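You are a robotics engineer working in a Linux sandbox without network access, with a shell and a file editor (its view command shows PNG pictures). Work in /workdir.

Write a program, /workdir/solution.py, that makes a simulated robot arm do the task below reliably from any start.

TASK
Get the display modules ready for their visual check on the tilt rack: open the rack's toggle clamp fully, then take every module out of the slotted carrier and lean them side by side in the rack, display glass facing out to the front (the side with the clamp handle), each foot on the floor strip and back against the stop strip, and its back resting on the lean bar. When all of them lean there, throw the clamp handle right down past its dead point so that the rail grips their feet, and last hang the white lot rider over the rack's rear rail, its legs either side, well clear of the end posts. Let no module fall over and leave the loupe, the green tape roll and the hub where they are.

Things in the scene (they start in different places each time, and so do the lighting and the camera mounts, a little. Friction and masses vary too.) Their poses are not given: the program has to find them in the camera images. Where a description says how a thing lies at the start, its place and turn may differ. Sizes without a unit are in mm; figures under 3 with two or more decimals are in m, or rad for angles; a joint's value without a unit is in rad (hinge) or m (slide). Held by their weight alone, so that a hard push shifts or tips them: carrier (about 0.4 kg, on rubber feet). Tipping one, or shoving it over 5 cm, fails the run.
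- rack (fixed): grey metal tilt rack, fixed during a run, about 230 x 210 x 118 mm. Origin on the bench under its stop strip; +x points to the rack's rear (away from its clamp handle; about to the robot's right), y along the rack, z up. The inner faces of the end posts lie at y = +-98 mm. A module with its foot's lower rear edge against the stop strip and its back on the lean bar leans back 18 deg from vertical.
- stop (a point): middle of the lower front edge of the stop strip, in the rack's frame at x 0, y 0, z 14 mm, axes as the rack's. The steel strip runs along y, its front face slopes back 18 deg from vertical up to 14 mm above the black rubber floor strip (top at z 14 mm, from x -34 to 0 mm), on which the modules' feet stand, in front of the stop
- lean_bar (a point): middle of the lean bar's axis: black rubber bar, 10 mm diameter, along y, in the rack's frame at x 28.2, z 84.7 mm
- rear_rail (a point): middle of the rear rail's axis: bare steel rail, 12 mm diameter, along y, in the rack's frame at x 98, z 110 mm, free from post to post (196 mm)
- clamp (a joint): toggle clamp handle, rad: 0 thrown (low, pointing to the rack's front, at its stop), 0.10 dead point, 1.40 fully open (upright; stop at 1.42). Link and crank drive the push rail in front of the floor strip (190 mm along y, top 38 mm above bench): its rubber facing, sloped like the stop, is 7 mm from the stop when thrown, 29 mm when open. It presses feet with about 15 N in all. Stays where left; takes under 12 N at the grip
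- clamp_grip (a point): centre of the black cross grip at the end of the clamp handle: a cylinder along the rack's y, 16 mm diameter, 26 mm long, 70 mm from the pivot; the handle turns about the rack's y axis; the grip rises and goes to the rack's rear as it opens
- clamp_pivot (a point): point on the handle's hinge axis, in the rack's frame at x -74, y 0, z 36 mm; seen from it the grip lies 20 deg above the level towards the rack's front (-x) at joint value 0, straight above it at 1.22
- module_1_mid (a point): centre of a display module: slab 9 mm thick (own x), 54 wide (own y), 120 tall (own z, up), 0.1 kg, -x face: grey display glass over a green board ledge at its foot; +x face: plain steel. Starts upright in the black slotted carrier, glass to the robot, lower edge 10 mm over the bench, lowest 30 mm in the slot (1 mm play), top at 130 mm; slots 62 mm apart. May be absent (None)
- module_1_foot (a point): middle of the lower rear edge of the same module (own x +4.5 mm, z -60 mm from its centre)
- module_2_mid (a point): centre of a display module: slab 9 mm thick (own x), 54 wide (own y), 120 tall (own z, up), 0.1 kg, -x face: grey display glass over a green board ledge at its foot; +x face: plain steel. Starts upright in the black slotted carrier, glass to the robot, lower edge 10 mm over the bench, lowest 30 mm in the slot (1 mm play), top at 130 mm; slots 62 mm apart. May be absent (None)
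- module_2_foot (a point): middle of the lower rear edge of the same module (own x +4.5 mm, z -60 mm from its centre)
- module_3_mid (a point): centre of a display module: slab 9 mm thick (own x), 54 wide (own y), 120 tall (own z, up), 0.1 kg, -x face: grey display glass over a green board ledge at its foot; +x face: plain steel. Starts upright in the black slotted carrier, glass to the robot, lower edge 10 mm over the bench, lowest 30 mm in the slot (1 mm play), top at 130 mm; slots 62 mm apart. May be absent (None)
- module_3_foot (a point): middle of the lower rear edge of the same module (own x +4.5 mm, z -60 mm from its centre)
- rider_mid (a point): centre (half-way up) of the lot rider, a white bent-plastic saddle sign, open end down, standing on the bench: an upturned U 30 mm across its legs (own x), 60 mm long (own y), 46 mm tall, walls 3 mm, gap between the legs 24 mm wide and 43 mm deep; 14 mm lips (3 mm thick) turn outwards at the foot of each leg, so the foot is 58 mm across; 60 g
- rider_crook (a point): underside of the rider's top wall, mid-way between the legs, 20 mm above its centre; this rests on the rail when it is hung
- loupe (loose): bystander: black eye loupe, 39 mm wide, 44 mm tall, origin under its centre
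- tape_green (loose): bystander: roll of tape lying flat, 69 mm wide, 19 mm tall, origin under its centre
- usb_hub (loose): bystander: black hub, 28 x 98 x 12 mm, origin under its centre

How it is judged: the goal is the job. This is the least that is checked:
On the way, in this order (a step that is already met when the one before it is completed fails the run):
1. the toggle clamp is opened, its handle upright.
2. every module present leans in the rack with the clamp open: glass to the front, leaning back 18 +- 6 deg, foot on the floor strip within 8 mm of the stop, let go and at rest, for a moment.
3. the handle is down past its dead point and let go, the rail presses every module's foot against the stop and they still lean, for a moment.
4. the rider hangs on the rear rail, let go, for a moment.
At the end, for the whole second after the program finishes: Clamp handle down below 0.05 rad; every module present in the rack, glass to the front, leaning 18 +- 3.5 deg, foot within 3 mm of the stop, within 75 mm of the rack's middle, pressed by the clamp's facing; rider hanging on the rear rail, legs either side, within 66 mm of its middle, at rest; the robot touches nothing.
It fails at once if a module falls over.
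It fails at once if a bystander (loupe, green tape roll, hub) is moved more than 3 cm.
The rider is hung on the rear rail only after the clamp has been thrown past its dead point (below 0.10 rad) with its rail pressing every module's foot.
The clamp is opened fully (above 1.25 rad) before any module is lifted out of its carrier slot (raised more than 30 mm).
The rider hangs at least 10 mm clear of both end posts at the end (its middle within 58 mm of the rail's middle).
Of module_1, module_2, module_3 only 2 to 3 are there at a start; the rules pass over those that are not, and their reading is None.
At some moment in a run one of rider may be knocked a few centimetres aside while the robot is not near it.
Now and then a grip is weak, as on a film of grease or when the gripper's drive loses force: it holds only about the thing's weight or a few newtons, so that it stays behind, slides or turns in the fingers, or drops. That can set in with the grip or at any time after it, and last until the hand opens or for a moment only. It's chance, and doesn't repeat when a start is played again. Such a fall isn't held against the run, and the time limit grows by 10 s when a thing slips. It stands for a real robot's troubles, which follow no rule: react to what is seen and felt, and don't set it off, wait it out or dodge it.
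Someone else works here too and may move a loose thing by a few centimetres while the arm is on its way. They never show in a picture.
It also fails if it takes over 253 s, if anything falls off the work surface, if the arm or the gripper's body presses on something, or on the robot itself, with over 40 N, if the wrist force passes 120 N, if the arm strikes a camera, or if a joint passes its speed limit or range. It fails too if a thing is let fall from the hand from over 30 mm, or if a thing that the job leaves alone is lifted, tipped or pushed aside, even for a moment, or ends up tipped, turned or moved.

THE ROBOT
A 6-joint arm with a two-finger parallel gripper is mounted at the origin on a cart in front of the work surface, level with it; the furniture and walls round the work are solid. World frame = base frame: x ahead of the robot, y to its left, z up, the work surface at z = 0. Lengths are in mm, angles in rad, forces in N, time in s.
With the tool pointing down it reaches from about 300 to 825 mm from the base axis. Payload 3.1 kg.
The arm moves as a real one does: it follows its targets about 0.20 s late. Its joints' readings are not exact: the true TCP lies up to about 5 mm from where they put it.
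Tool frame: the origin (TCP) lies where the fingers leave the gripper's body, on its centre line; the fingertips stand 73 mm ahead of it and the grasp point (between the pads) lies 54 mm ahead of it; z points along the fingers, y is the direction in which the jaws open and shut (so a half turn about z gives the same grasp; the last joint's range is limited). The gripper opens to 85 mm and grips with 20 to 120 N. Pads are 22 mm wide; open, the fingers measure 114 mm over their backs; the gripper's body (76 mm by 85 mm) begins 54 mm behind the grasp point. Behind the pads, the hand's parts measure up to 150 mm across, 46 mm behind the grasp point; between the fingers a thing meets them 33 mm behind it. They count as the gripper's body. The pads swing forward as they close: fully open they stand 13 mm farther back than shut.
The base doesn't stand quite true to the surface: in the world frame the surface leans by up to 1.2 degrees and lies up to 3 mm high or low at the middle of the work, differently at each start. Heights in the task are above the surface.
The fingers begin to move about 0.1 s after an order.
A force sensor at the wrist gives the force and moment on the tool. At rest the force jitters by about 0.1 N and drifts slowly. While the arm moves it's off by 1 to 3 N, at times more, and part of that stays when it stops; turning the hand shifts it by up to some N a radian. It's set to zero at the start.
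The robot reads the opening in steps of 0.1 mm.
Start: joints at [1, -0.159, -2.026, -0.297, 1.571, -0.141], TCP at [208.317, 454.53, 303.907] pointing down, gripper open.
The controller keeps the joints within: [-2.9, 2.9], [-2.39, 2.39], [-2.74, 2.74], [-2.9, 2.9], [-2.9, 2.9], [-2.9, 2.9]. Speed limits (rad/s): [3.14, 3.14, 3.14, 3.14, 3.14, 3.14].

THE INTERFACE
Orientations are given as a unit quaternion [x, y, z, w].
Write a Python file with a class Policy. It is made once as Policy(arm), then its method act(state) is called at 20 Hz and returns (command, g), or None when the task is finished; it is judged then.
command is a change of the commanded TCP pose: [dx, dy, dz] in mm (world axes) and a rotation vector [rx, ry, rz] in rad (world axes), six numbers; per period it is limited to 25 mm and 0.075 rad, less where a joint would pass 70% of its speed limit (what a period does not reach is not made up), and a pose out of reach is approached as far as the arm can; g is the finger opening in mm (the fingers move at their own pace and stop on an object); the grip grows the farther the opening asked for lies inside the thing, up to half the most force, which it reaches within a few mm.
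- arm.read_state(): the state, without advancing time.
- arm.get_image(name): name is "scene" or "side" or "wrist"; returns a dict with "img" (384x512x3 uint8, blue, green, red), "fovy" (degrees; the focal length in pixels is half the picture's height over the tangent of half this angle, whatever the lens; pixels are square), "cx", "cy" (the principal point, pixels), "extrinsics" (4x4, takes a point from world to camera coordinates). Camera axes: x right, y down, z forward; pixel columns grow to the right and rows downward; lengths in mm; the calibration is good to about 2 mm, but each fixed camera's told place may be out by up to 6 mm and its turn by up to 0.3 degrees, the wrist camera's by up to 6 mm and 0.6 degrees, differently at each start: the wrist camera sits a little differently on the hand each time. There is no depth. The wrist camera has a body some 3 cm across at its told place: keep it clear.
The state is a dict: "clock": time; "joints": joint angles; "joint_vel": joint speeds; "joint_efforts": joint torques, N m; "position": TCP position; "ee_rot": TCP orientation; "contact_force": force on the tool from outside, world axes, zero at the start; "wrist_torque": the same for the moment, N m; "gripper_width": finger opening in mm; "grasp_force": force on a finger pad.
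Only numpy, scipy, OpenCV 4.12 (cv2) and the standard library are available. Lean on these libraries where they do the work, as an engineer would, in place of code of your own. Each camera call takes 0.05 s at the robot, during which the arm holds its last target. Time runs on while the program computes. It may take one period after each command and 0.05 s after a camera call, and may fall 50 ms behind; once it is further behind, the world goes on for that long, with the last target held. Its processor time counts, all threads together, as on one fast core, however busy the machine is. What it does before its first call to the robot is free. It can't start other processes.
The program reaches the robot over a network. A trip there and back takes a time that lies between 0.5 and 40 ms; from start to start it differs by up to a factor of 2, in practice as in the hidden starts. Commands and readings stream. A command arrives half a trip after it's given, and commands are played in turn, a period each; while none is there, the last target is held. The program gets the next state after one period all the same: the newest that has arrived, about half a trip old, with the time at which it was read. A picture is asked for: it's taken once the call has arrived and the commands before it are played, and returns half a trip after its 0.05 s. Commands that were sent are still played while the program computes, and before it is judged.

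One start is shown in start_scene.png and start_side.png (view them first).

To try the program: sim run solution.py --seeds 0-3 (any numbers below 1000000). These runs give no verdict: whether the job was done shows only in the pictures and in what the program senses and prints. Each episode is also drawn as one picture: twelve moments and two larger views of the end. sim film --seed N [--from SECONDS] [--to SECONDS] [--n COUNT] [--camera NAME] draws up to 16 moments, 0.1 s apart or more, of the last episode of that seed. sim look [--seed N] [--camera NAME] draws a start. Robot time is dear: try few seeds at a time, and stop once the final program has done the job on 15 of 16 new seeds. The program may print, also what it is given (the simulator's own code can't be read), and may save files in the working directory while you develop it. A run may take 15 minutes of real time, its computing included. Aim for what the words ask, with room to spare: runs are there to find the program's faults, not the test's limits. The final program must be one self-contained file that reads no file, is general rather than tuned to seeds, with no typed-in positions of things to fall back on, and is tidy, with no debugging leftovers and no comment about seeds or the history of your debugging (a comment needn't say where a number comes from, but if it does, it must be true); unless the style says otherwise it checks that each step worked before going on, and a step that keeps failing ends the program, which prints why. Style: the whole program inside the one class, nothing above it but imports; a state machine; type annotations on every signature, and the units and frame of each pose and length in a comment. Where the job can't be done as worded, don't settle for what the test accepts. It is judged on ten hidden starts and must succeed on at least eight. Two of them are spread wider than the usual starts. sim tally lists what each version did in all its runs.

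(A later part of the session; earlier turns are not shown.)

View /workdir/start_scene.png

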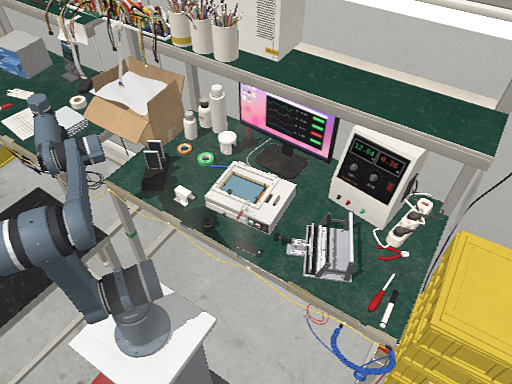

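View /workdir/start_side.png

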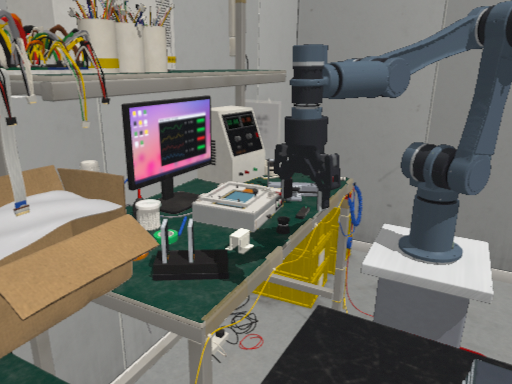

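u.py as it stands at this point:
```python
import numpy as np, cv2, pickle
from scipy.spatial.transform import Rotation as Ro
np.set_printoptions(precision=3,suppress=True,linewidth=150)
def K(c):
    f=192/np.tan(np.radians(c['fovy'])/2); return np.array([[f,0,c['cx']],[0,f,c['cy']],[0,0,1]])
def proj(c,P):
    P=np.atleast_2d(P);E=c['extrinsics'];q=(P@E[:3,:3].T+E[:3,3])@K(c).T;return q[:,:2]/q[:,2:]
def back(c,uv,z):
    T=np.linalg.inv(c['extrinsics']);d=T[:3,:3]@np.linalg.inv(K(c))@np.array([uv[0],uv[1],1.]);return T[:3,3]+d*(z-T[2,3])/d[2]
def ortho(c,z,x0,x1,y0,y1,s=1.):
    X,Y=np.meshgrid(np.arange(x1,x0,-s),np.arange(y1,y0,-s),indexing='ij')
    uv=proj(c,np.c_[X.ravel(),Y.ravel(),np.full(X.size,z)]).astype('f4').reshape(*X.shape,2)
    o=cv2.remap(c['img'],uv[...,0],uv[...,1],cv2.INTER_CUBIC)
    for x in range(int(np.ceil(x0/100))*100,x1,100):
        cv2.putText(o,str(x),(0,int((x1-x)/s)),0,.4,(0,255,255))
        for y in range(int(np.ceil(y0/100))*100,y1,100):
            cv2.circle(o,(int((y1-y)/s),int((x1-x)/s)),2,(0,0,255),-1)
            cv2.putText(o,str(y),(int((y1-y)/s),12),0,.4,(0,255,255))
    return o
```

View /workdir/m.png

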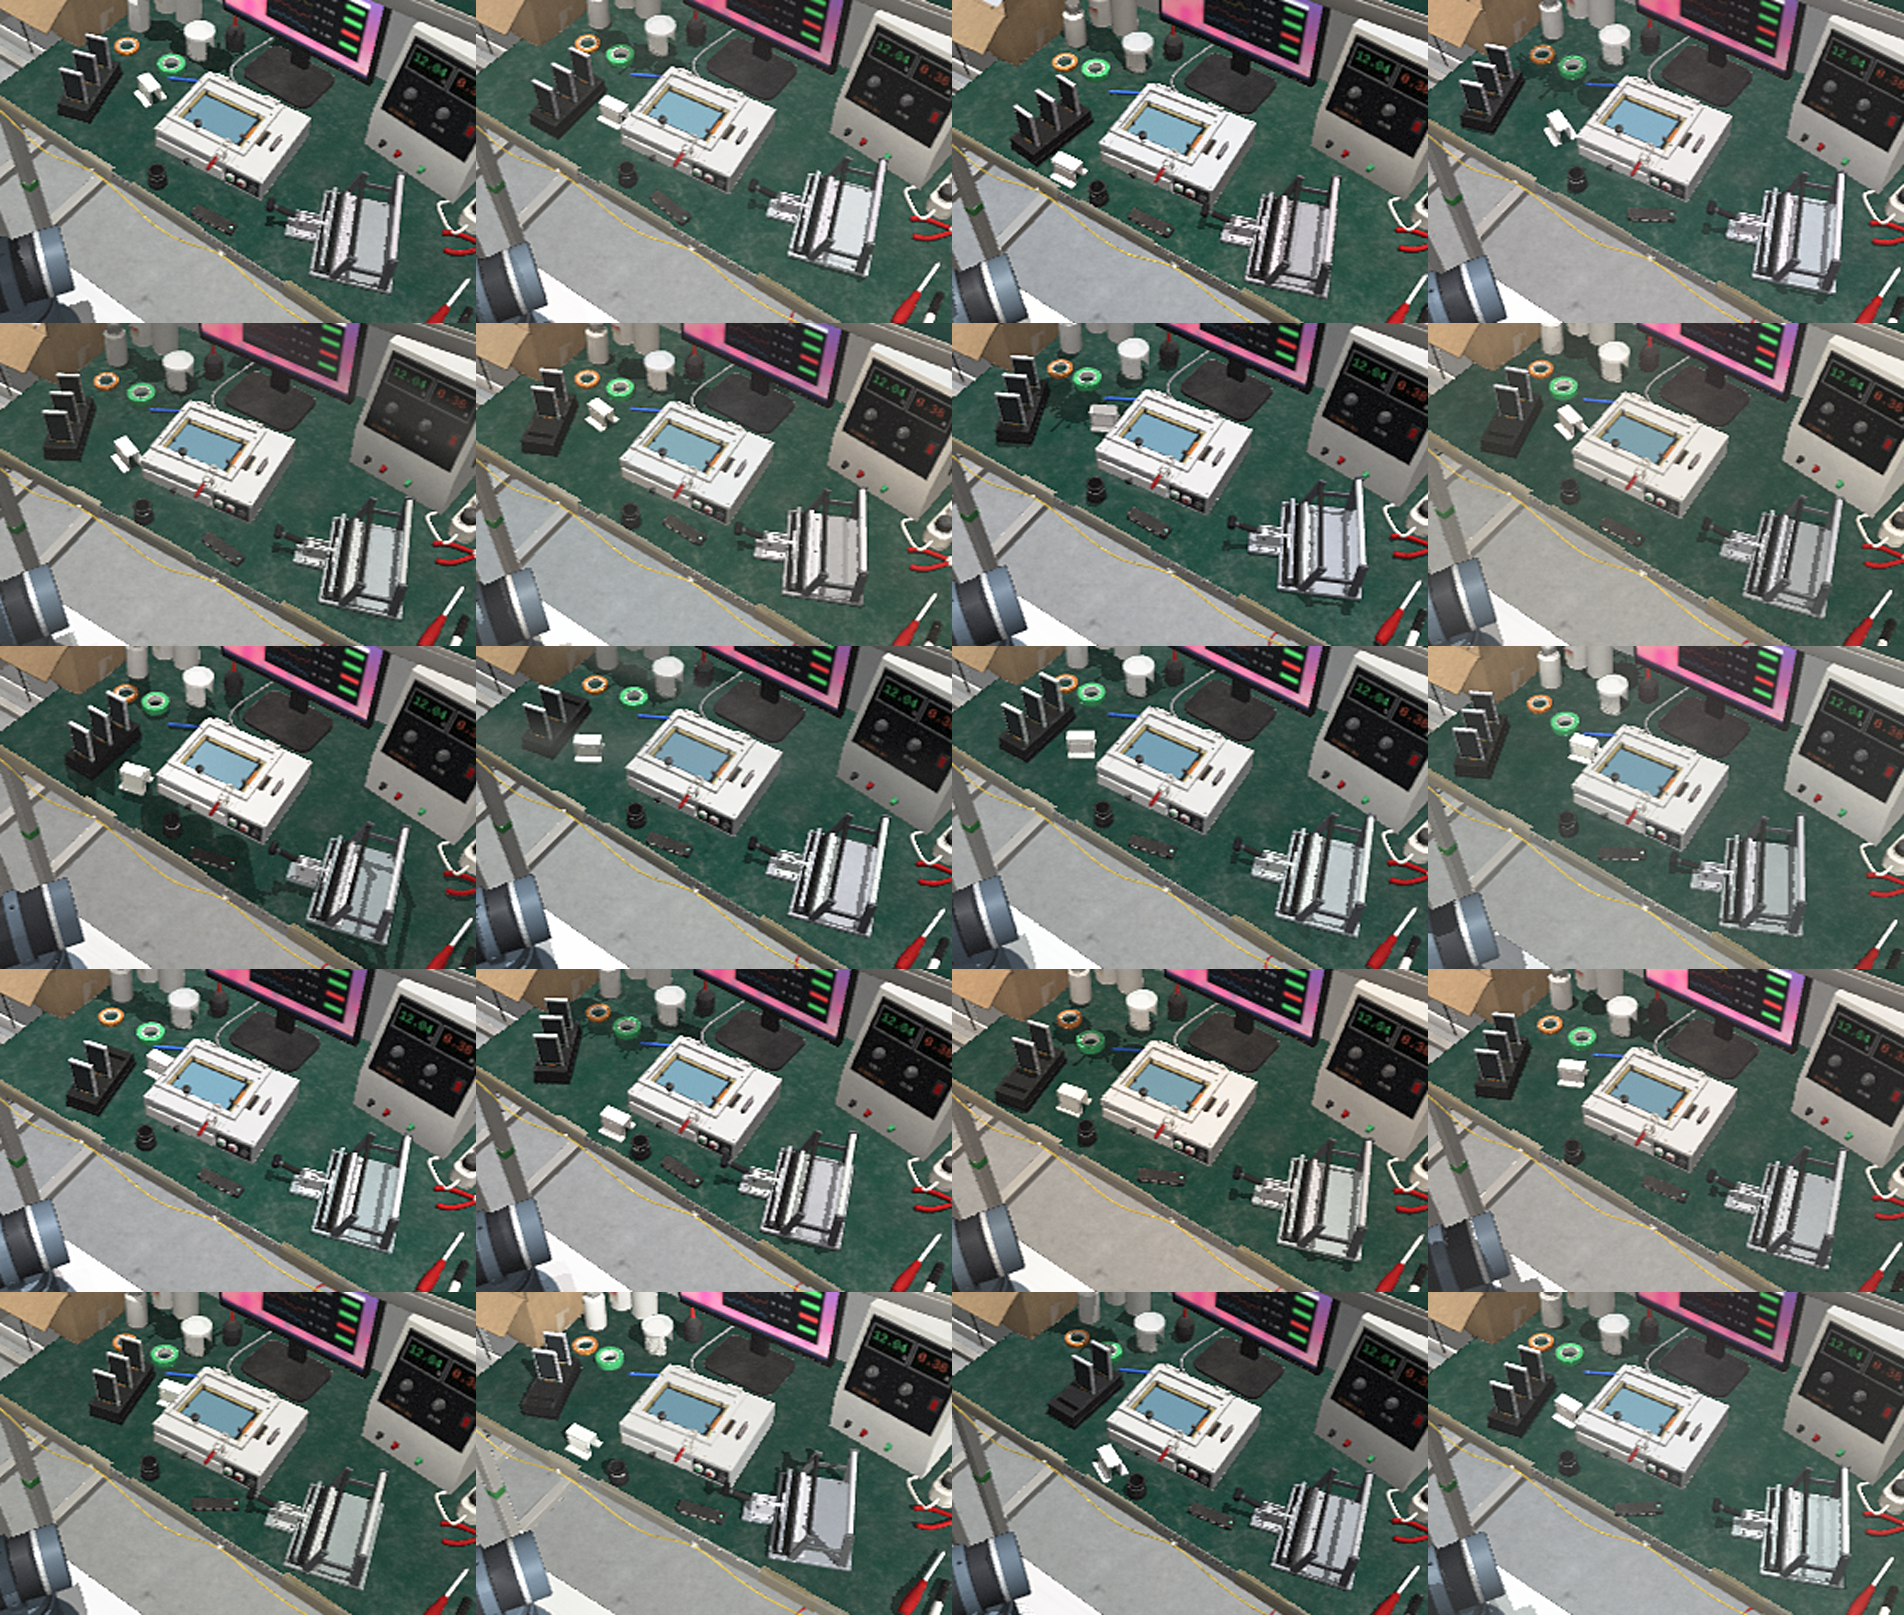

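```bash
cd /workdir; cat > base.py <<'E'
import numpy as np, pickle, os, time
from scipy.spatial.transform import Rotation as Ro
def down(yaw):
    c,s=np.cos(yaw),np.sin(yaw); return np.array([[c,s,0],[s,-c,0],[0,0,-1.]])
class Base:
    def __init__(s,arm):
        s.arm=arm; s.gen=None; s.g=85.; s.log=[]; s.shots=[]
    def act(s,st):
        s.st=st
        if s.gen is None:
            s.p=np.array(st['position']); s.R=Ro.from_quat(st['ee_rot']).as_matrix(); s.gen=s.main()
        s.log.append((st,s.p.copy(),s.R.copy(),s.g))
        try: p,R=next(s.gen)
        except StopIteration:
            k=0
            while os.path.exists(f'/workdir/d/{s.name}{k}.pkl'):k+=1
            pickle.dump((s.log,s.shots),open(f'/workdir/d/{s.name}{k}.pkl','wb')); return None
        c=np.r_[p-s.p,Ro.from_matrix(R@s.R.T).as_rotvec()]; s.p,s.R=p,R
        return c,s.g
    def wait(s,t):
        for _ in range(int(t*20)): yield s.p,s.R
    def move(s,p,R,v=250,w=1.0):
        p=np.array(p,float);p0,R0=s.p,s.R; rv=Ro.from_matrix(R@R0.T).as_rotvec()
        n=int(20*max(1.5*np.linalg.norm(p-p0)/v,1.5*np.linalg.norm(rv)/w,.3))
        for i in range(1,n+1):
            t=i/n;t=t*t*(3-2*t)
            yield p0+t*(p-p0),Ro.from_rotvec(rv*t).as_matrix()@R0
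    def shot(s,names=('wrist',)):
        yield from s.wait(.6)
        for n in names:
            c=s.arm.get_image(n);c['name']=n;c['st']=s.arm.read_state();c['p']=s.p;c['R']=s.R;s.shots.append(c)
E
cat base.py > p1.py; cat >> p1.py <<'E'
class Policy(Base):
    name='a'
    def main(s):
        yield from s.shot(('scene','side','wrist'))
        for p,y in [((520,300,310),1.57),((520,270,270),0),((500,330,250),.8),((480,0,310),0),((500,-310,310),0),((520,-320,240),0),((500,-280,240),1.57),((520,-320,240),-1.57),((470,-200,200),-1.57)]:
            yield from s.move(p,down(y)); yield from s.shot(('wrist','scene','side'))
        yield from s.move((470,-200,300),down(0))
        for g in (60,40,20,0):
            s.g=g
            yield from s.wait(.5);yield from s.shot(('wrist','side'))
E
sim run p1.py --seeds 0-1; python3 -c "
from u import *
for k in (0,1):
  L,S=pickle.load(open(f'd/a{k}.pkl','rb'))
  W=[c for c in S if c['name']=='wrist']
  for c in W: print(c['p'],c['st']['position']-c['p'],Ro.from_matrix(Ro.from_quat(c['st']['ee_rot']).as_matrix()@c['R'].T).as_rotvec(),c['st']['contact_force'],c['st']['gripper_width'],c['st']['joints'])
  I=[c['img'] for c in W[1:13]]
  cv2.imwrite(f'm{k}.png',np.vstack([np.hstack(I[j*3:j*3+3]) for j in range(4)]))
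"
```

View /workdir/m0.png

View /workdir/m1.png

```text
seed 0: ran (35.29 s)
  peaks (forces smoothed over 0.04 s; joint_speed as a share of its limit): {'wrist_N': 2.97, 'joint_speed': 0.32}
seed 1: ran (34.88 s)
  peaks (forces smoothed over 0.04 s; joint_speed as a share of its limit): {'wrist_N': 3.1, 'joint_speed': 0.32}
seed 0 drawn, picture: /workdir/pics/film_3_0.png
seed 1 drawn, picture: /workdir/pics/film_3_1.png
2 run
[204.269 453.647 296.233] [ 0.07  -0.063 -0.088] [-0.  0. -0.] [ 0.327 -0.22  -0.379] 85.02 [ 1.005 -0.153 -2.033 -0.289  1.574 -0.141]
[520. 300. 310.] [4.174 0.572 7.687] [ 0.018 -0.007 -0.005] [ 1.651  1.127 -0.758] 85.02 [ 0.4    0.138 -1.7   -0.281  1.585 -1.164]
[520. 270. 270.] [4.137 0.971 6.964] [-0.006 -0.017 -0.005] [-4.471 -0.462 -0.637] 85.02 [ 0.361  0.138 -1.822 -0.402  1.559  0.366]
[500. 330. 250.] [3.92  0.701 7.49 ] [ 0.009 -0.017 -0.005] [-1.162 -1.114 -0.53 ] 85.02 [ 0.464  0.196 -1.817 -0.461  1.571 -0.331]
[480.   0. 310.] [3.638 0.443 6.768] [-0.007 -0.017 -0.005] [-4.505 -0.792 -0.635] 85.02 [-0.143 -0.228 -2.056 -0.274  1.566 -0.138]
[ 500. -310.  310.] [4.209 0.894 7.94 ] [-0.007 -0.019 -0.004] [-4.615 -0.386 -0.545] 85.02 [-0.671  0.099 -1.747 -0.295  1.577 -0.666]
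[ 520. -320.  240.] [4.138 0.663 8.299] [-0.007 -0.019 -0.004] [-4.569 -0.68  -0.682] 85.02 [-0.664  0.238 -1.794 -0.48   1.577 -0.659]
[ 500. -280.  240.] [4.16  0.929 7.667] [ 0.019 -0.007 -0.005] [ 1.613  0.876 -0.728] 85.02 [-0.633  0.138 -1.899 -0.461  1.59  -2.198]
[ 520. -320.  240.] [3.998 0.874 7.613] [-0.018  0.006 -0.005] [-6.125  5.587 -0.646] 85.02 [-0.657  0.242 -1.783 -0.46   1.552  0.918]
[ 470. -200.  200.] [4.136 0.724 7.717] [-0.018  0.006 -0.005] [-5.96   5.496 -0.543] 85.02 [-0.529  0.031 -2.154 -0.618  1.552  1.046]
[ 470. -200.  300.] [4.023 0.84  7.669] [-0.006 -0.018 -0.005] [-4.408 -0.414 -0.686] 60.059999999999995 [-0.536 -0.123 -1.997 -0.321  1.575 -0.531]
[ 470. -200.  300.] [4.032 0.838 7.688] [-0.006 -0.018 -0.005] [-4.388 -0.397 -0.648] 40.04 [-0.536 -0.123 -1.996 -0.321  1.575 -0.531]
[ 470. -200.  300.] [4.034 0.842 7.685] [-0.006 -0.018 -0.005] [-4.582 -0.461 -0.562] 20.02 [-0.536 -0.123 -1.996 -0.321  1.575 -0.531]
[ 470. -200.  300.] [4.029 0.829 7.69 ] [-0.006 -0.018 -0.005] [-4.592 -0.589 -0.569] 0.0 [-0.536 -0.123 -1.996 -0.321  1.575 -0.531]
[205.208 453.204 296.207] [-0.125 -0.015 -0.26 ] [-0.  0.  0.] [ 0.16  -0.318 -0.804] 85.02 [ 1.003 -0.153 -2.033 -0.289  1.574 -0.141]
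[520. 300. 310.] [3.041 1.367 7.723] [ 0.018 -0.006 -0.003] [-2.839 -0.114 -0.62 ] 85.02 [ 0.402  0.136 -1.702 -0.28   1.585 -1.165]
[520. 270. 270.] [3.209 1.401 6.854] [-0.006 -0.017 -0.003] [ 5.207 -4.725 -0.329] 85.02 [ 0.362  0.136 -1.824 -0.403  1.559  0.365]
[500. 330. 250.] [2.992 1.151 7.568] [ 0.009 -0.017 -0.003] [ 2.024 -0.935 -0.383] 85.02 [ 0.465  0.194 -1.818 -0.461  1.571 -0.332]
[480.   0. 310.] [ 2.681 -0.352  6.784] [-0.007 -0.017 -0.006] [ 5.164 -5.008 -0.236] 85.02 [-0.145 -0.231 -2.058 -0.274  1.566 -0.139]
[ 500. -310.  310.] [4.772 3.856 7.918] [-0.007 -0.019  0.002] [ 5.267 -5.019 -0.337] 85.02 [-0.666  0.096 -1.75  -0.294  1.577 -0.669]
[ 520. -320.  240.] [3.227 1.122 8.339] [-0.006 -0.019 -0.003] [ 5.333 -4.905 -0.347] 85.02 [-0.664  0.235 -1.797 -0.481  1.578 -0.662]
[ 500. -280.  240.] [3.179 1.303 7.709] [ 0.019 -0.006 -0.003] [-2.654 -0.231 -0.439] 85.02 [-0.634  0.135 -1.902 -0.461  1.589 -2.201]
[ 520. -320.  240.] [3.075 1.335 7.649] [-0.018  0.006 -0.003] [  0.542 -12.786  -0.2  ] 85.02 [-0.657  0.239 -1.787 -0.461  1.553  0.915]
[ 470. -200.  200.] [3.203 1.169 7.747] [-0.018  0.006 -0.003] [  0.505 -12.967  -0.471] 85.02 [-0.529  0.028 -2.158 -0.618  1.552  1.044]
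[ 470. -200.  300.] [3.088 1.287 7.702] [-0.006 -0.019 -0.003] [ 5.254 -4.821 -0.494] 60.059999999999995 [-0.536 -0.127 -1.999 -0.321  1.575 -0.534]
[ 470. -200.  300.] [3.098 1.288 7.722] [-0.006 -0.019 -0.003] [ 5.378 -4.781 -0.408] 40.04 [-0.536 -0.127 -1.999 -0.321  1.575 -0.534]
[ 470. -200.  300.] [3.094 1.282 7.717] [-0.006 -0.019 -0.003] [ 5.331 -4.799 -0.315] 20.02 [-0.536 -0.127 -1.999 -0.321  1.575 -0.534]
[ 470. -200.  300.] [3.095 1.287 7.715] [-0.006 -0.019 -0.003] [ 5.377 -4.835 -0.322] 0.0 [-0.536 -0.127 -1.999 -0.321  1.575 -0.534]
```

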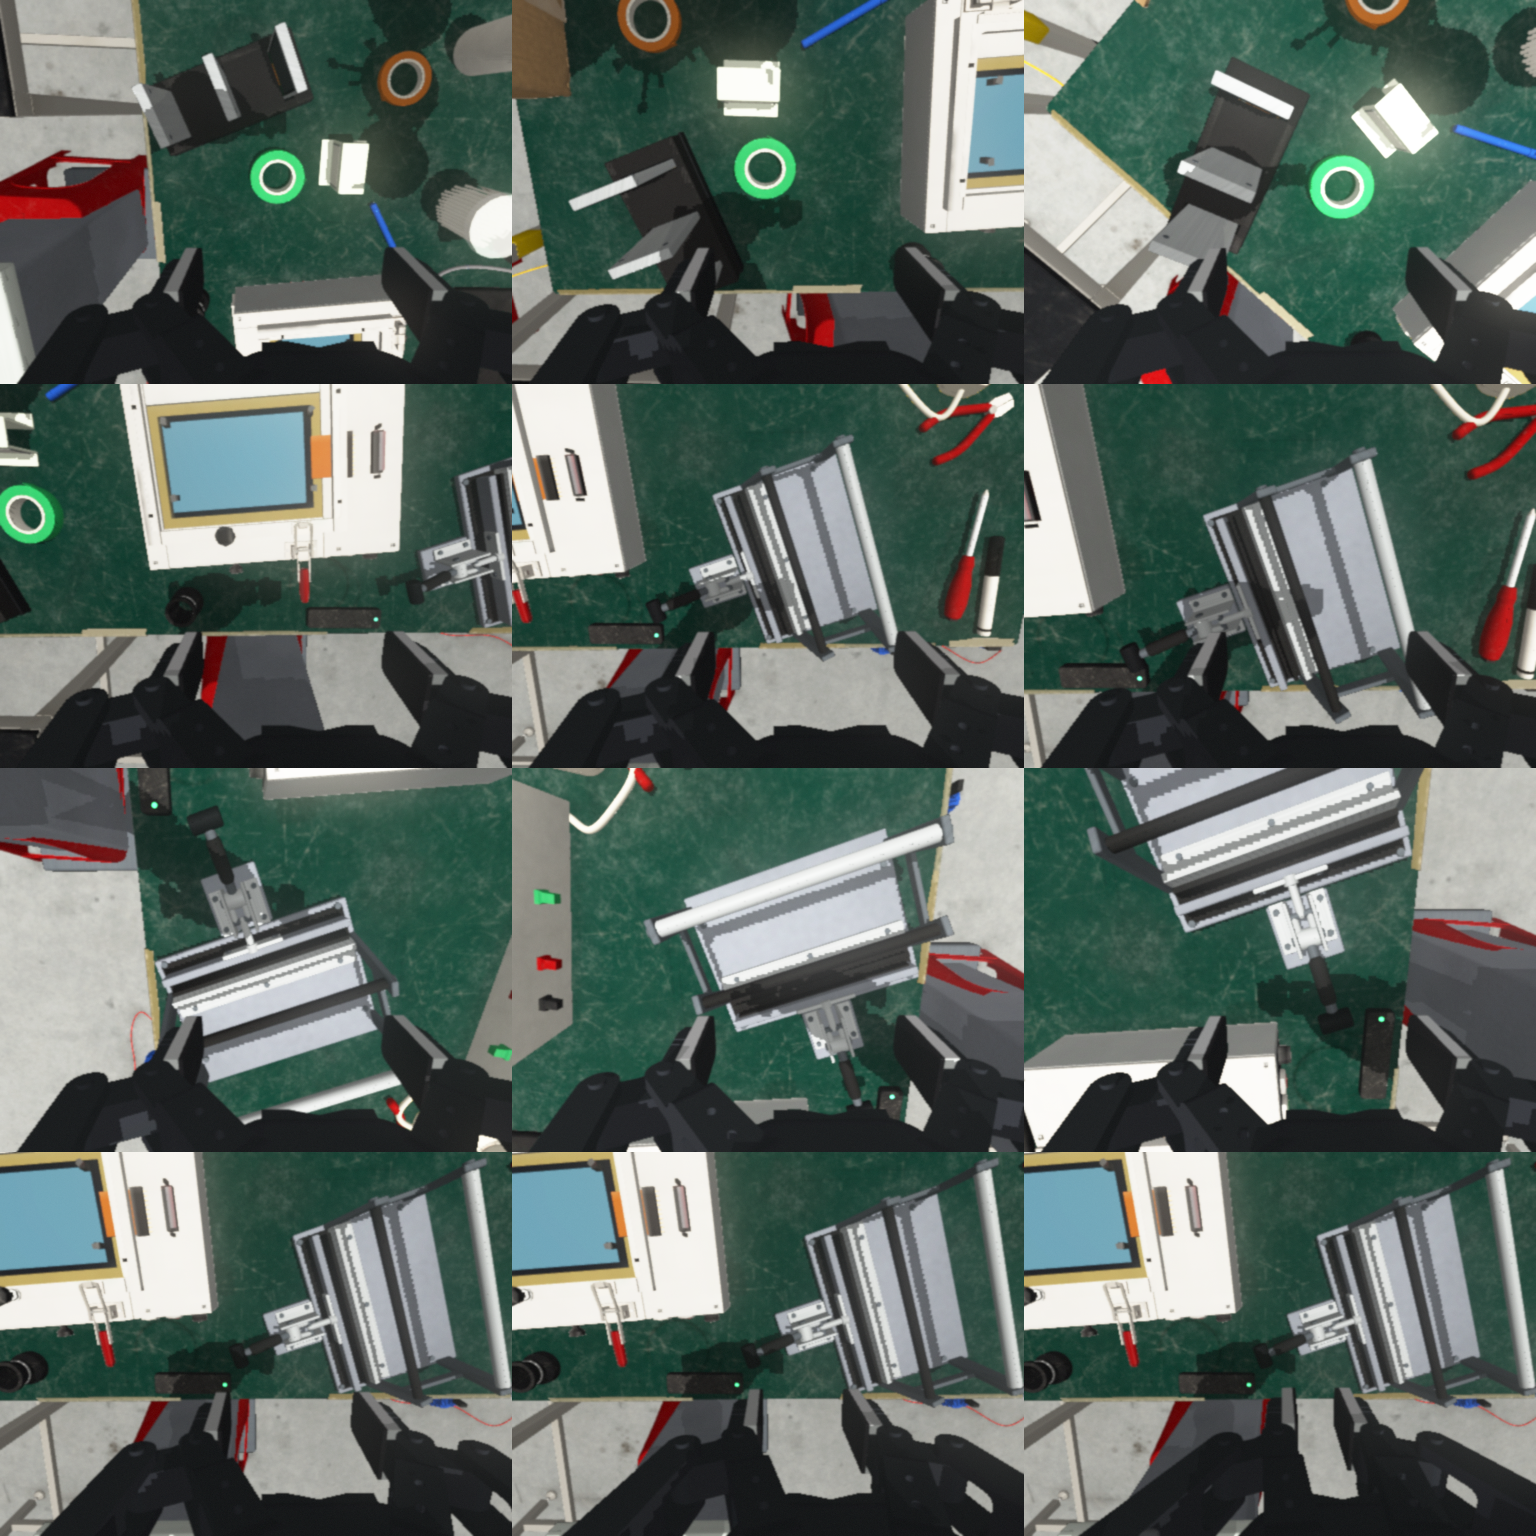

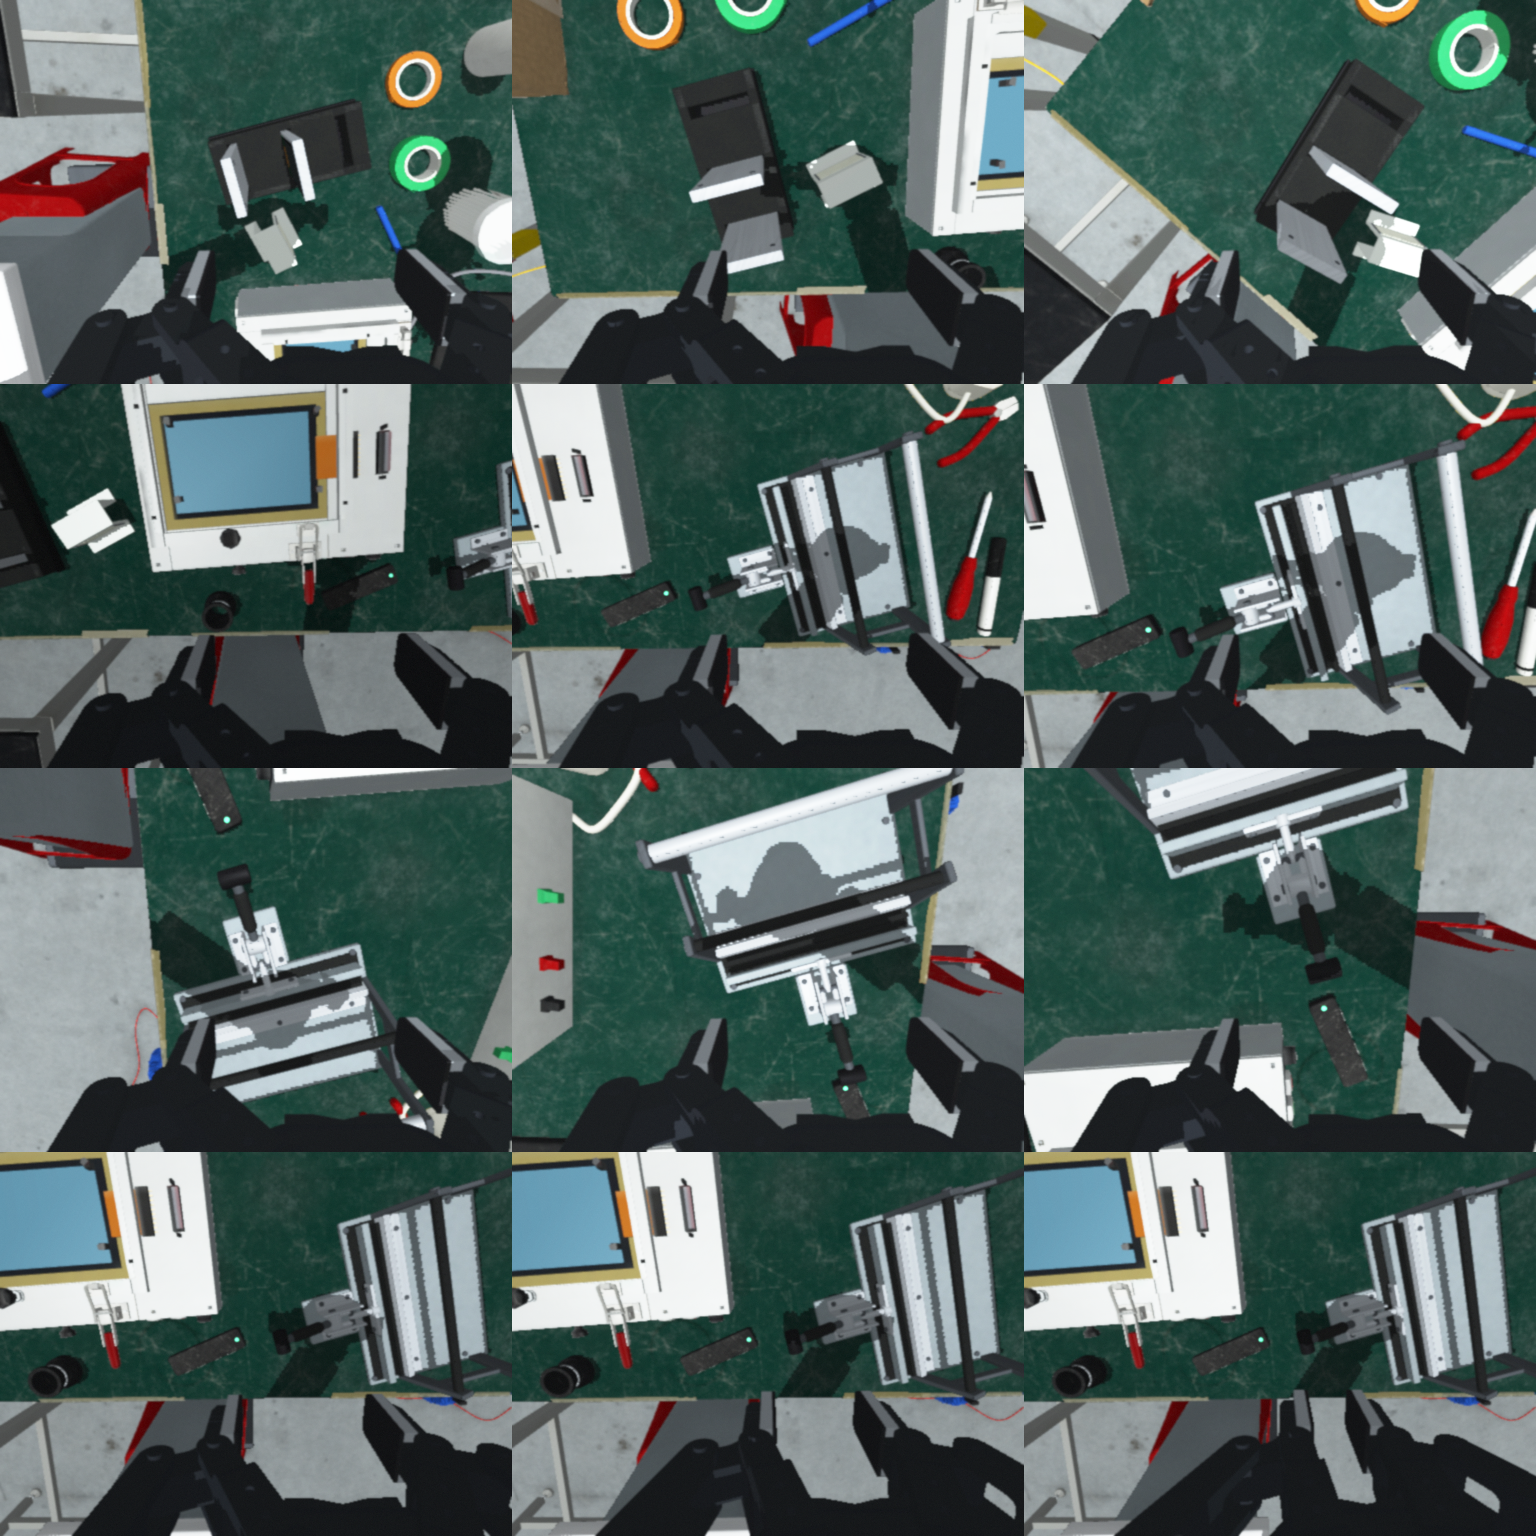

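```bash
cd /workdir; python3 -c "
from u import *
L,S=pickle.load(open('d/a1.pkl','rb'))
for st,p,R,g in L[:110:2]: print(round(st['clock'],3),p,st['position']-p,st['contact_force'],st['wrist_torque'])
for k in (0,1):
  L,S=pickle.load(open(f'd/a{k}.pkl','rb'))
  for c in S:
    if c['name']=='wrist':
      T=np.eye(4);T[:3,:3]=Ro.from_quat(c['st']['ee_rot']).as_matrix();T[:3,3]=c['st']['position']
      X=np.linalg.inv(T)@np.linalg.inv(c['extrinsics']);print(X[:3,3],Ro.from_matrix(X[:3,:3]).as_rotvec(),c['fovy'],c['cx'],c['cy'])
W=[c for c in S if c['name']=='wrist']
cv2.imwrite('m.png',np.vstack([np.hstack([cv2.resize(W[i]['img'],None,fx=2,fy=2,interpolation=cv2.INTER_CUBIC) for i in r]) for r in ((6,7),(8,13))]))
"; python3 -c "import matplotlib; print(1)"
```

View /workdir/m.png

```text
0.0 [205.208 453.204 296.207] [0. 0. 0.] [0. 0. 0.] [-0.    -0.001  0.   ]
0.083 [205.208 453.204 296.207] [0.055 0.034 0.177] [ 0.176 -0.188  0.632] [-0.003 -0.02   0.007]
0.183 [205.208 453.204 296.207] [-0.039 -0.059 -0.288] [ 0.054  0.213 -0.659] [ 0.005 -0.005 -0.003]
0.283 [205.208 453.204 296.207] [-0.117 -0.103 -0.528] [ 0.13  -0.497 -1.6  ] [-0.028 -0.003 -0.009]
0.383 [205.208 453.204 296.207] [-0.141 -0.055 -0.405] [-0.225 -0.162 -1.   ] [-0.001 -0.005  0.003]
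0.483 [205.208 453.204 296.207] [-0.117  0.015 -0.136] [ 0.111 -0.164 -0.513] [-0.005 -0.005  0.002]
0.583 [205.208 453.204 296.207] [-0.1    0.044 -0.005] [-0.064  0.049 -0.291] [ 0.005 -0.001 -0.009]
0.958 [207.281 452.195 296.298] [-2.185  1.017 -0.248] [-0.039 -0.121 -0.501] [-0.013 -0.011 -0.002]
1.058 [213.23  449.3   296.558] [-8.131  3.917 -0.477] [-0.073  0.095 -0.508] [ 0.009 -0.007  0.009]
1.158 [222.645 444.717 296.971] [-16.12    7.909  -0.859] [-1.167  0.634 -0.632] [0.035 0.088 0.005]
1.258 [235.12  438.646 297.518] [-22.152  11.356  -0.234] [-0.903  0.115 -1.061] [-0.003  0.032 -0.003]
1.358 [250.246 431.285 298.18 ] [-27.573  15.027   2.171] [-0.444  1.156 -0.77 ] [ 0.005  0.021 -0.009]
1.458 [267.616 422.831 298.941] [-33.223  17.923   2.392] [-0.524  0.005 -1.236] [-0.017  0.022  0.005]
1.558 [286.821 413.484 299.783] [-38.266  20.374   3.242] [-1.162  0.599 -0.498] [-0.001  0.023  0.003]
1.658 [307.453 403.443 300.687] [-42.503  22.41    4.965] [-0.512  0.224  0.309] [ 0.003  0.046 -0.002]
1.758 [329.106 392.905 301.636] [-45.78   23.979   5.146] [-1.113  0.592 -1.142] [-0.006  0.037  0.006]
1.858 [351.37  382.069 302.611] [-48.111  25.11    5.012] [-0.3   -0.552 -0.749] [-0.002  0.05   0.009]
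1.958 [373.838 371.135 303.596] [-49.341  25.91    5.132] [-0.431 -0.591 -0.611] [0.004 0.042 0.009]
2.058 [396.102 360.299 304.571] [-49.7    26.121   5.138] [-1.138  0.221 -0.41 ] [-0.016  0.062  0.009]
2.158 [417.755 349.761 305.52 ] [-49.177  25.909   5.168] [-2.015  0.186 -0.919] [-0.004  0.049  0.002]
2.258 [438.387 339.72  306.424] [-47.758  25.275   5.264] [-1.17   0.509  0.149] [-0.016  0.074  0.002]
2.358 [457.592 330.373 307.266] [-45.322  24.172   5.483] [-2.188  0.313 -0.765] [-0.028  0.062  0.011]
2.458 [474.962 321.919 308.027] [-41.825  22.625   5.884] [-2.171  0.119 -0.946] [-0.029  0.083  0.008]
2.558 [490.088 314.558 308.689] [-37.275  20.632   6.473] [-2.187 -0.007 -0.116] [-0.024  0.072  0.001]
2.658 [502.563 308.487 309.236] [-31.688  18.193   7.233] [-2.037 -0.009 -0.563] [-0.034  0.074  0.008]
2.758 [511.978 303.904 309.649] [-25.42   15.106   7.625] [-1.588  0.818 -1.192] [-0.036  0.077  0.013]
2.858 [517.927 301.009 309.909] [-18.274  11.423   7.807] [-2.327 -0.432 -0.328] [-0.016  0.073  0.01 ]
2.958 [520. 300. 310.] [-9.942  7.025  8.069] [-2.588 -0.039 -0.139] [-0.017  0.088  0.014]
3.058 [520. 300. 310.] [-2.359  2.672  8.07 ] [-2.25  -0.043 -0.057] [-0.04   0.085  0.016]
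3.158 [520. 300. 310.] [ 2.326 -0.807  7.952] [-2.7   -0.206 -0.787] [-0.041  0.084  0.016]
3.258 [520. 300. 310.] [ 4.139 -2.19   7.817] [-2.703  0.367 -0.518] [0.011 0.14  0.01 ]
3.358 [520. 300. 310.] [ 3.837 -0.654  7.822] [-2.779 -0.283 -0.609] [-0.018  0.095  0.008]
3.458 [520. 300. 310.] [3.521 0.284 7.769] [-2.801 -0.021 -0.397] [-0.038  0.097  0.011]
3.558 [520. 300. 310.] [3.234 0.949 7.745] [-2.738 -0.223 -0.545] [-0.027  0.11   0.024]
3.933 [520.    299.842 309.789] [2.861 1.915 7.922] [-2.8   -0.127 -0.69 ] [-0.023  0.099  0.007]
4.033 [520.    299.385 309.18 ] [2.858 2.366 8.517] [-2.833 -0.106 -0.478] [-0.028  0.111  0.008]
4.133 [520.    298.658 308.211] [2.859 3.083 9.479] [-2.57  -0.68  -0.484] [-0.026  0.11   0.004]
4.233 [520.    297.688 306.918] [ 2.858  4.058 10.776] [-2.418 -0.382 -0.355] [-0.037  0.094  0.004]
4.333 [520.    296.504 305.338] [ 2.975  5.304 12.464] [-2.635 -0.078 -0.808] [-0.032  0.105  0.01 ]
4.433 [520.    295.132 303.509] [ 3.182  6.798 14.264] [-2.173  0.195 -0.169] [-0.002  0.065 -0.003]
4.533 [520.    293.6   301.467] [ 2.678  8.058 14.325] [-1.383  0.539 -0.626] [-0.017  0.065  0.007]
4.633 [520.    291.937 299.249] [ 2.296  9.297 14.505] [-0.826  0.277 -0.526] [-0.011  0.061  0.005]
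4.733 [520.    290.17  296.893] [ 1.955 10.363 14.581] [-0.276 -0.329  0.099] [-0.029  0.042 -0.011]
4.833 [520.    288.326 294.435] [ 1.97  10.685 14.569] [-0.018 -0.074 -0.619] [-0.018  0.015  0.002]
4.933 [520.    286.434 291.912] [ 2.022 10.88  14.537] [ 0.898  0.552 -0.074] [-0.044  0.015  0.002]
5.033 [520.    284.521 289.362] [ 2.076 10.987 14.456] [ 1.307 -0.392 -0.66 ] [-0.027 -0.024 -0.   ]
5.133 [520.    282.615 286.821] [ 2.127 11.03  14.351] [ 0.807 -0.68  -1.212] [-0.027 -0.038 -0.013]
5.233 [520.    280.744 284.326] [ 2.161 11.018 14.252] [ 2.447 -1.331 -0.436] [-0.042 -0.056 -0.011]
5.333 [520.    278.935 281.914] [ 2.184 10.931 14.11 ] [ 2.839 -1.187 -0.607] [-0.047 -0.062 -0.018]
5.433 [520.    277.217 279.622] [ 2.211 10.778 13.965] [ 3.193 -1.488 -0.434] [-0.074 -0.097 -0.041]
5.533 [520.    275.616 277.488] [ 2.225 10.554 13.775] [ 3.87  -2.084  0.08 ] [-0.083 -0.115 -0.028]
5.633 [520.    274.161 275.548] [ 2.234 10.284 13.575] [ 3.543 -2.066 -0.312] [-0.091 -0.13  -0.037]
5.733 [520.    272.879 273.838] [ 2.244  9.929 13.322] [ 4.943 -3.165  0.353] [-0.11  -0.13  -0.037]
5.833 [520.    271.798 272.398] [ 2.24   9.518 12.98 ] [ 4.951 -3.692 -0.469] [-0.121 -0.142 -0.06 ]
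5.933 [520.    270.946 271.262] [ 2.242  9.043 12.578] [ 5.472 -3.504  0.143] [-0.152 -0.151 -0.041]
[ 70.849 -20.438 -70.246] [-0.22  -0.219  1.56 ] 64.71623107494923 258.8880621621148 192.34908448148929
[ 70.741 -20.368 -70.464] [-0.22  -0.219  1.56 ] 64.71623107494923 258.8880621621148 192.34908448148929
[ 70.848 -20.514 -70.5  ] [-0.219 -0.219  1.56 ] 64.71623107494923 258.8880621621148 192.34908448148929
[ 70.799 -20.387 -70.425] [-0.22  -0.219  1.56 ] 64.71623107494923 258.8880621621148 192.34908448148929
[ 70.743 -20.46  -70.082] [-0.22  -0.219  1.56 ] 64.71623107494923 258.8880621621148 192.34908448148929
[ 70.875 -20.485 -70.462] [-0.22  -0.219  1.56 ] 64.71623107494923 258.8880621621148 192.34908448148929
[ 70.851 -20.333 -70.654] [-0.219 -0.219  1.56 ] 64.71623107494923 258.8880621621148 192.34908448148929
[ 70.849 -20.424 -70.439] [-0.22  -0.219  1.56 ] 64.71623107494923 258.8880621621148 192.34908448148929
[ 70.847 -20.442 -70.452] [-0.22  -0.219  1.56 ] 64.71623107494923 258.8880621621148 192.34908448148929
[ 70.877 -20.505 -70.462] [-0.22  -0.219  1.56 ] 64.71623107494923 258.8880621621148 192.34908448148929
[ 70.862 -20.438 -70.456] [-0.22  -0.219  1.56 ] 64.71623107494923 258.8880621621148 192.34908448148929
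[ 70.862 -20.441 -70.46 ] [-0.22  -0.219  1.56 ] 64.71623107494923 258.8880621621148 192.34908448148929
[ 70.861 -20.436 -70.464] [-0.22  -0.219  1.56 ] 64.71623107494923 258.8880621621148 192.34908448148929
[ 70.865 -20.45  -70.459] [-0.22  -0.219  1.56 ] 64.71623107494923 258.8880621621148 192.34908448148929
[ 70.877 -20.458 -70.656] [-0.219 -0.219  1.56 ] 64.71623107494923 258.8880621621148 192.34908448148929
[ 70.678 -20.33  -70.45 ] [-0.22  -0.219  1.56 ] 64.71623107494923 258.8880621621148 192.34908448148929
[ 70.852 -20.524 -70.502] [-0.219 -0.219  1.559] 64.71623107494923 258.8880621621148 192.34908448148929
[ 70.785 -20.377 -70.424] [-0.22  -0.219  1.56 ] 64.71623107494923 258.8880621621148 192.34908448148929
[ 70.726 -20.15  -69.979] [-0.22  -0.219  1.56 ] 64.71623107494923 258.8880621621148 192.34908448148929
[ 70.659 -20.065 -70.465] [-0.22  -0.219  1.56 ] 64.71623107494923 258.8880621621148 192.34908448148929
[ 70.849 -20.337 -70.651] [-0.219 -0.219  1.56 ] 64.71623107494923 258.8880621621148 192.34908448148929
[ 70.857 -20.426 -70.42 ] [-0.219 -0.219  1.56 ] 64.71623107494923 258.8880621621148 192.34908448148929
[ 70.854 -20.438 -70.436] [-0.22  -0.219  1.56 ] 64.71623107494923 258.8880621621148 192.34908448148929
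[ 70.961 -20.459 -70.452] [-0.22  -0.219  1.56 ] 64.71623107494923 258.8880621621148 192.34908448148929
[ 70.861 -20.442 -70.444] [-0.22  -0.219  1.56 ] 64.71623107494923 258.8880621621148 192.34908448148929
[ 70.862 -20.44  -70.446] [-0.22  -0.219  1.56 ] 64.71623107494923 258.8880621621148 192.34908448148929
[ 70.864 -20.447 -70.454] [-0.22  -0.219  1.56 ] 64.71623107494923 258.8880621621148 192.34908448148929
[ 70.864 -20.442 -70.456] [-0.219 -0.219  1.56 ] 64.71623107494923 258.8880621621148 192.34908448148929
Traceback (most recent call last):
  File "<string>", line 1, in <module>
    import matplotlib; print(1)
    ^^^^^^^^^^^^^^^^^
ModuleNotFoundError: No module named 'matplotlib'
```

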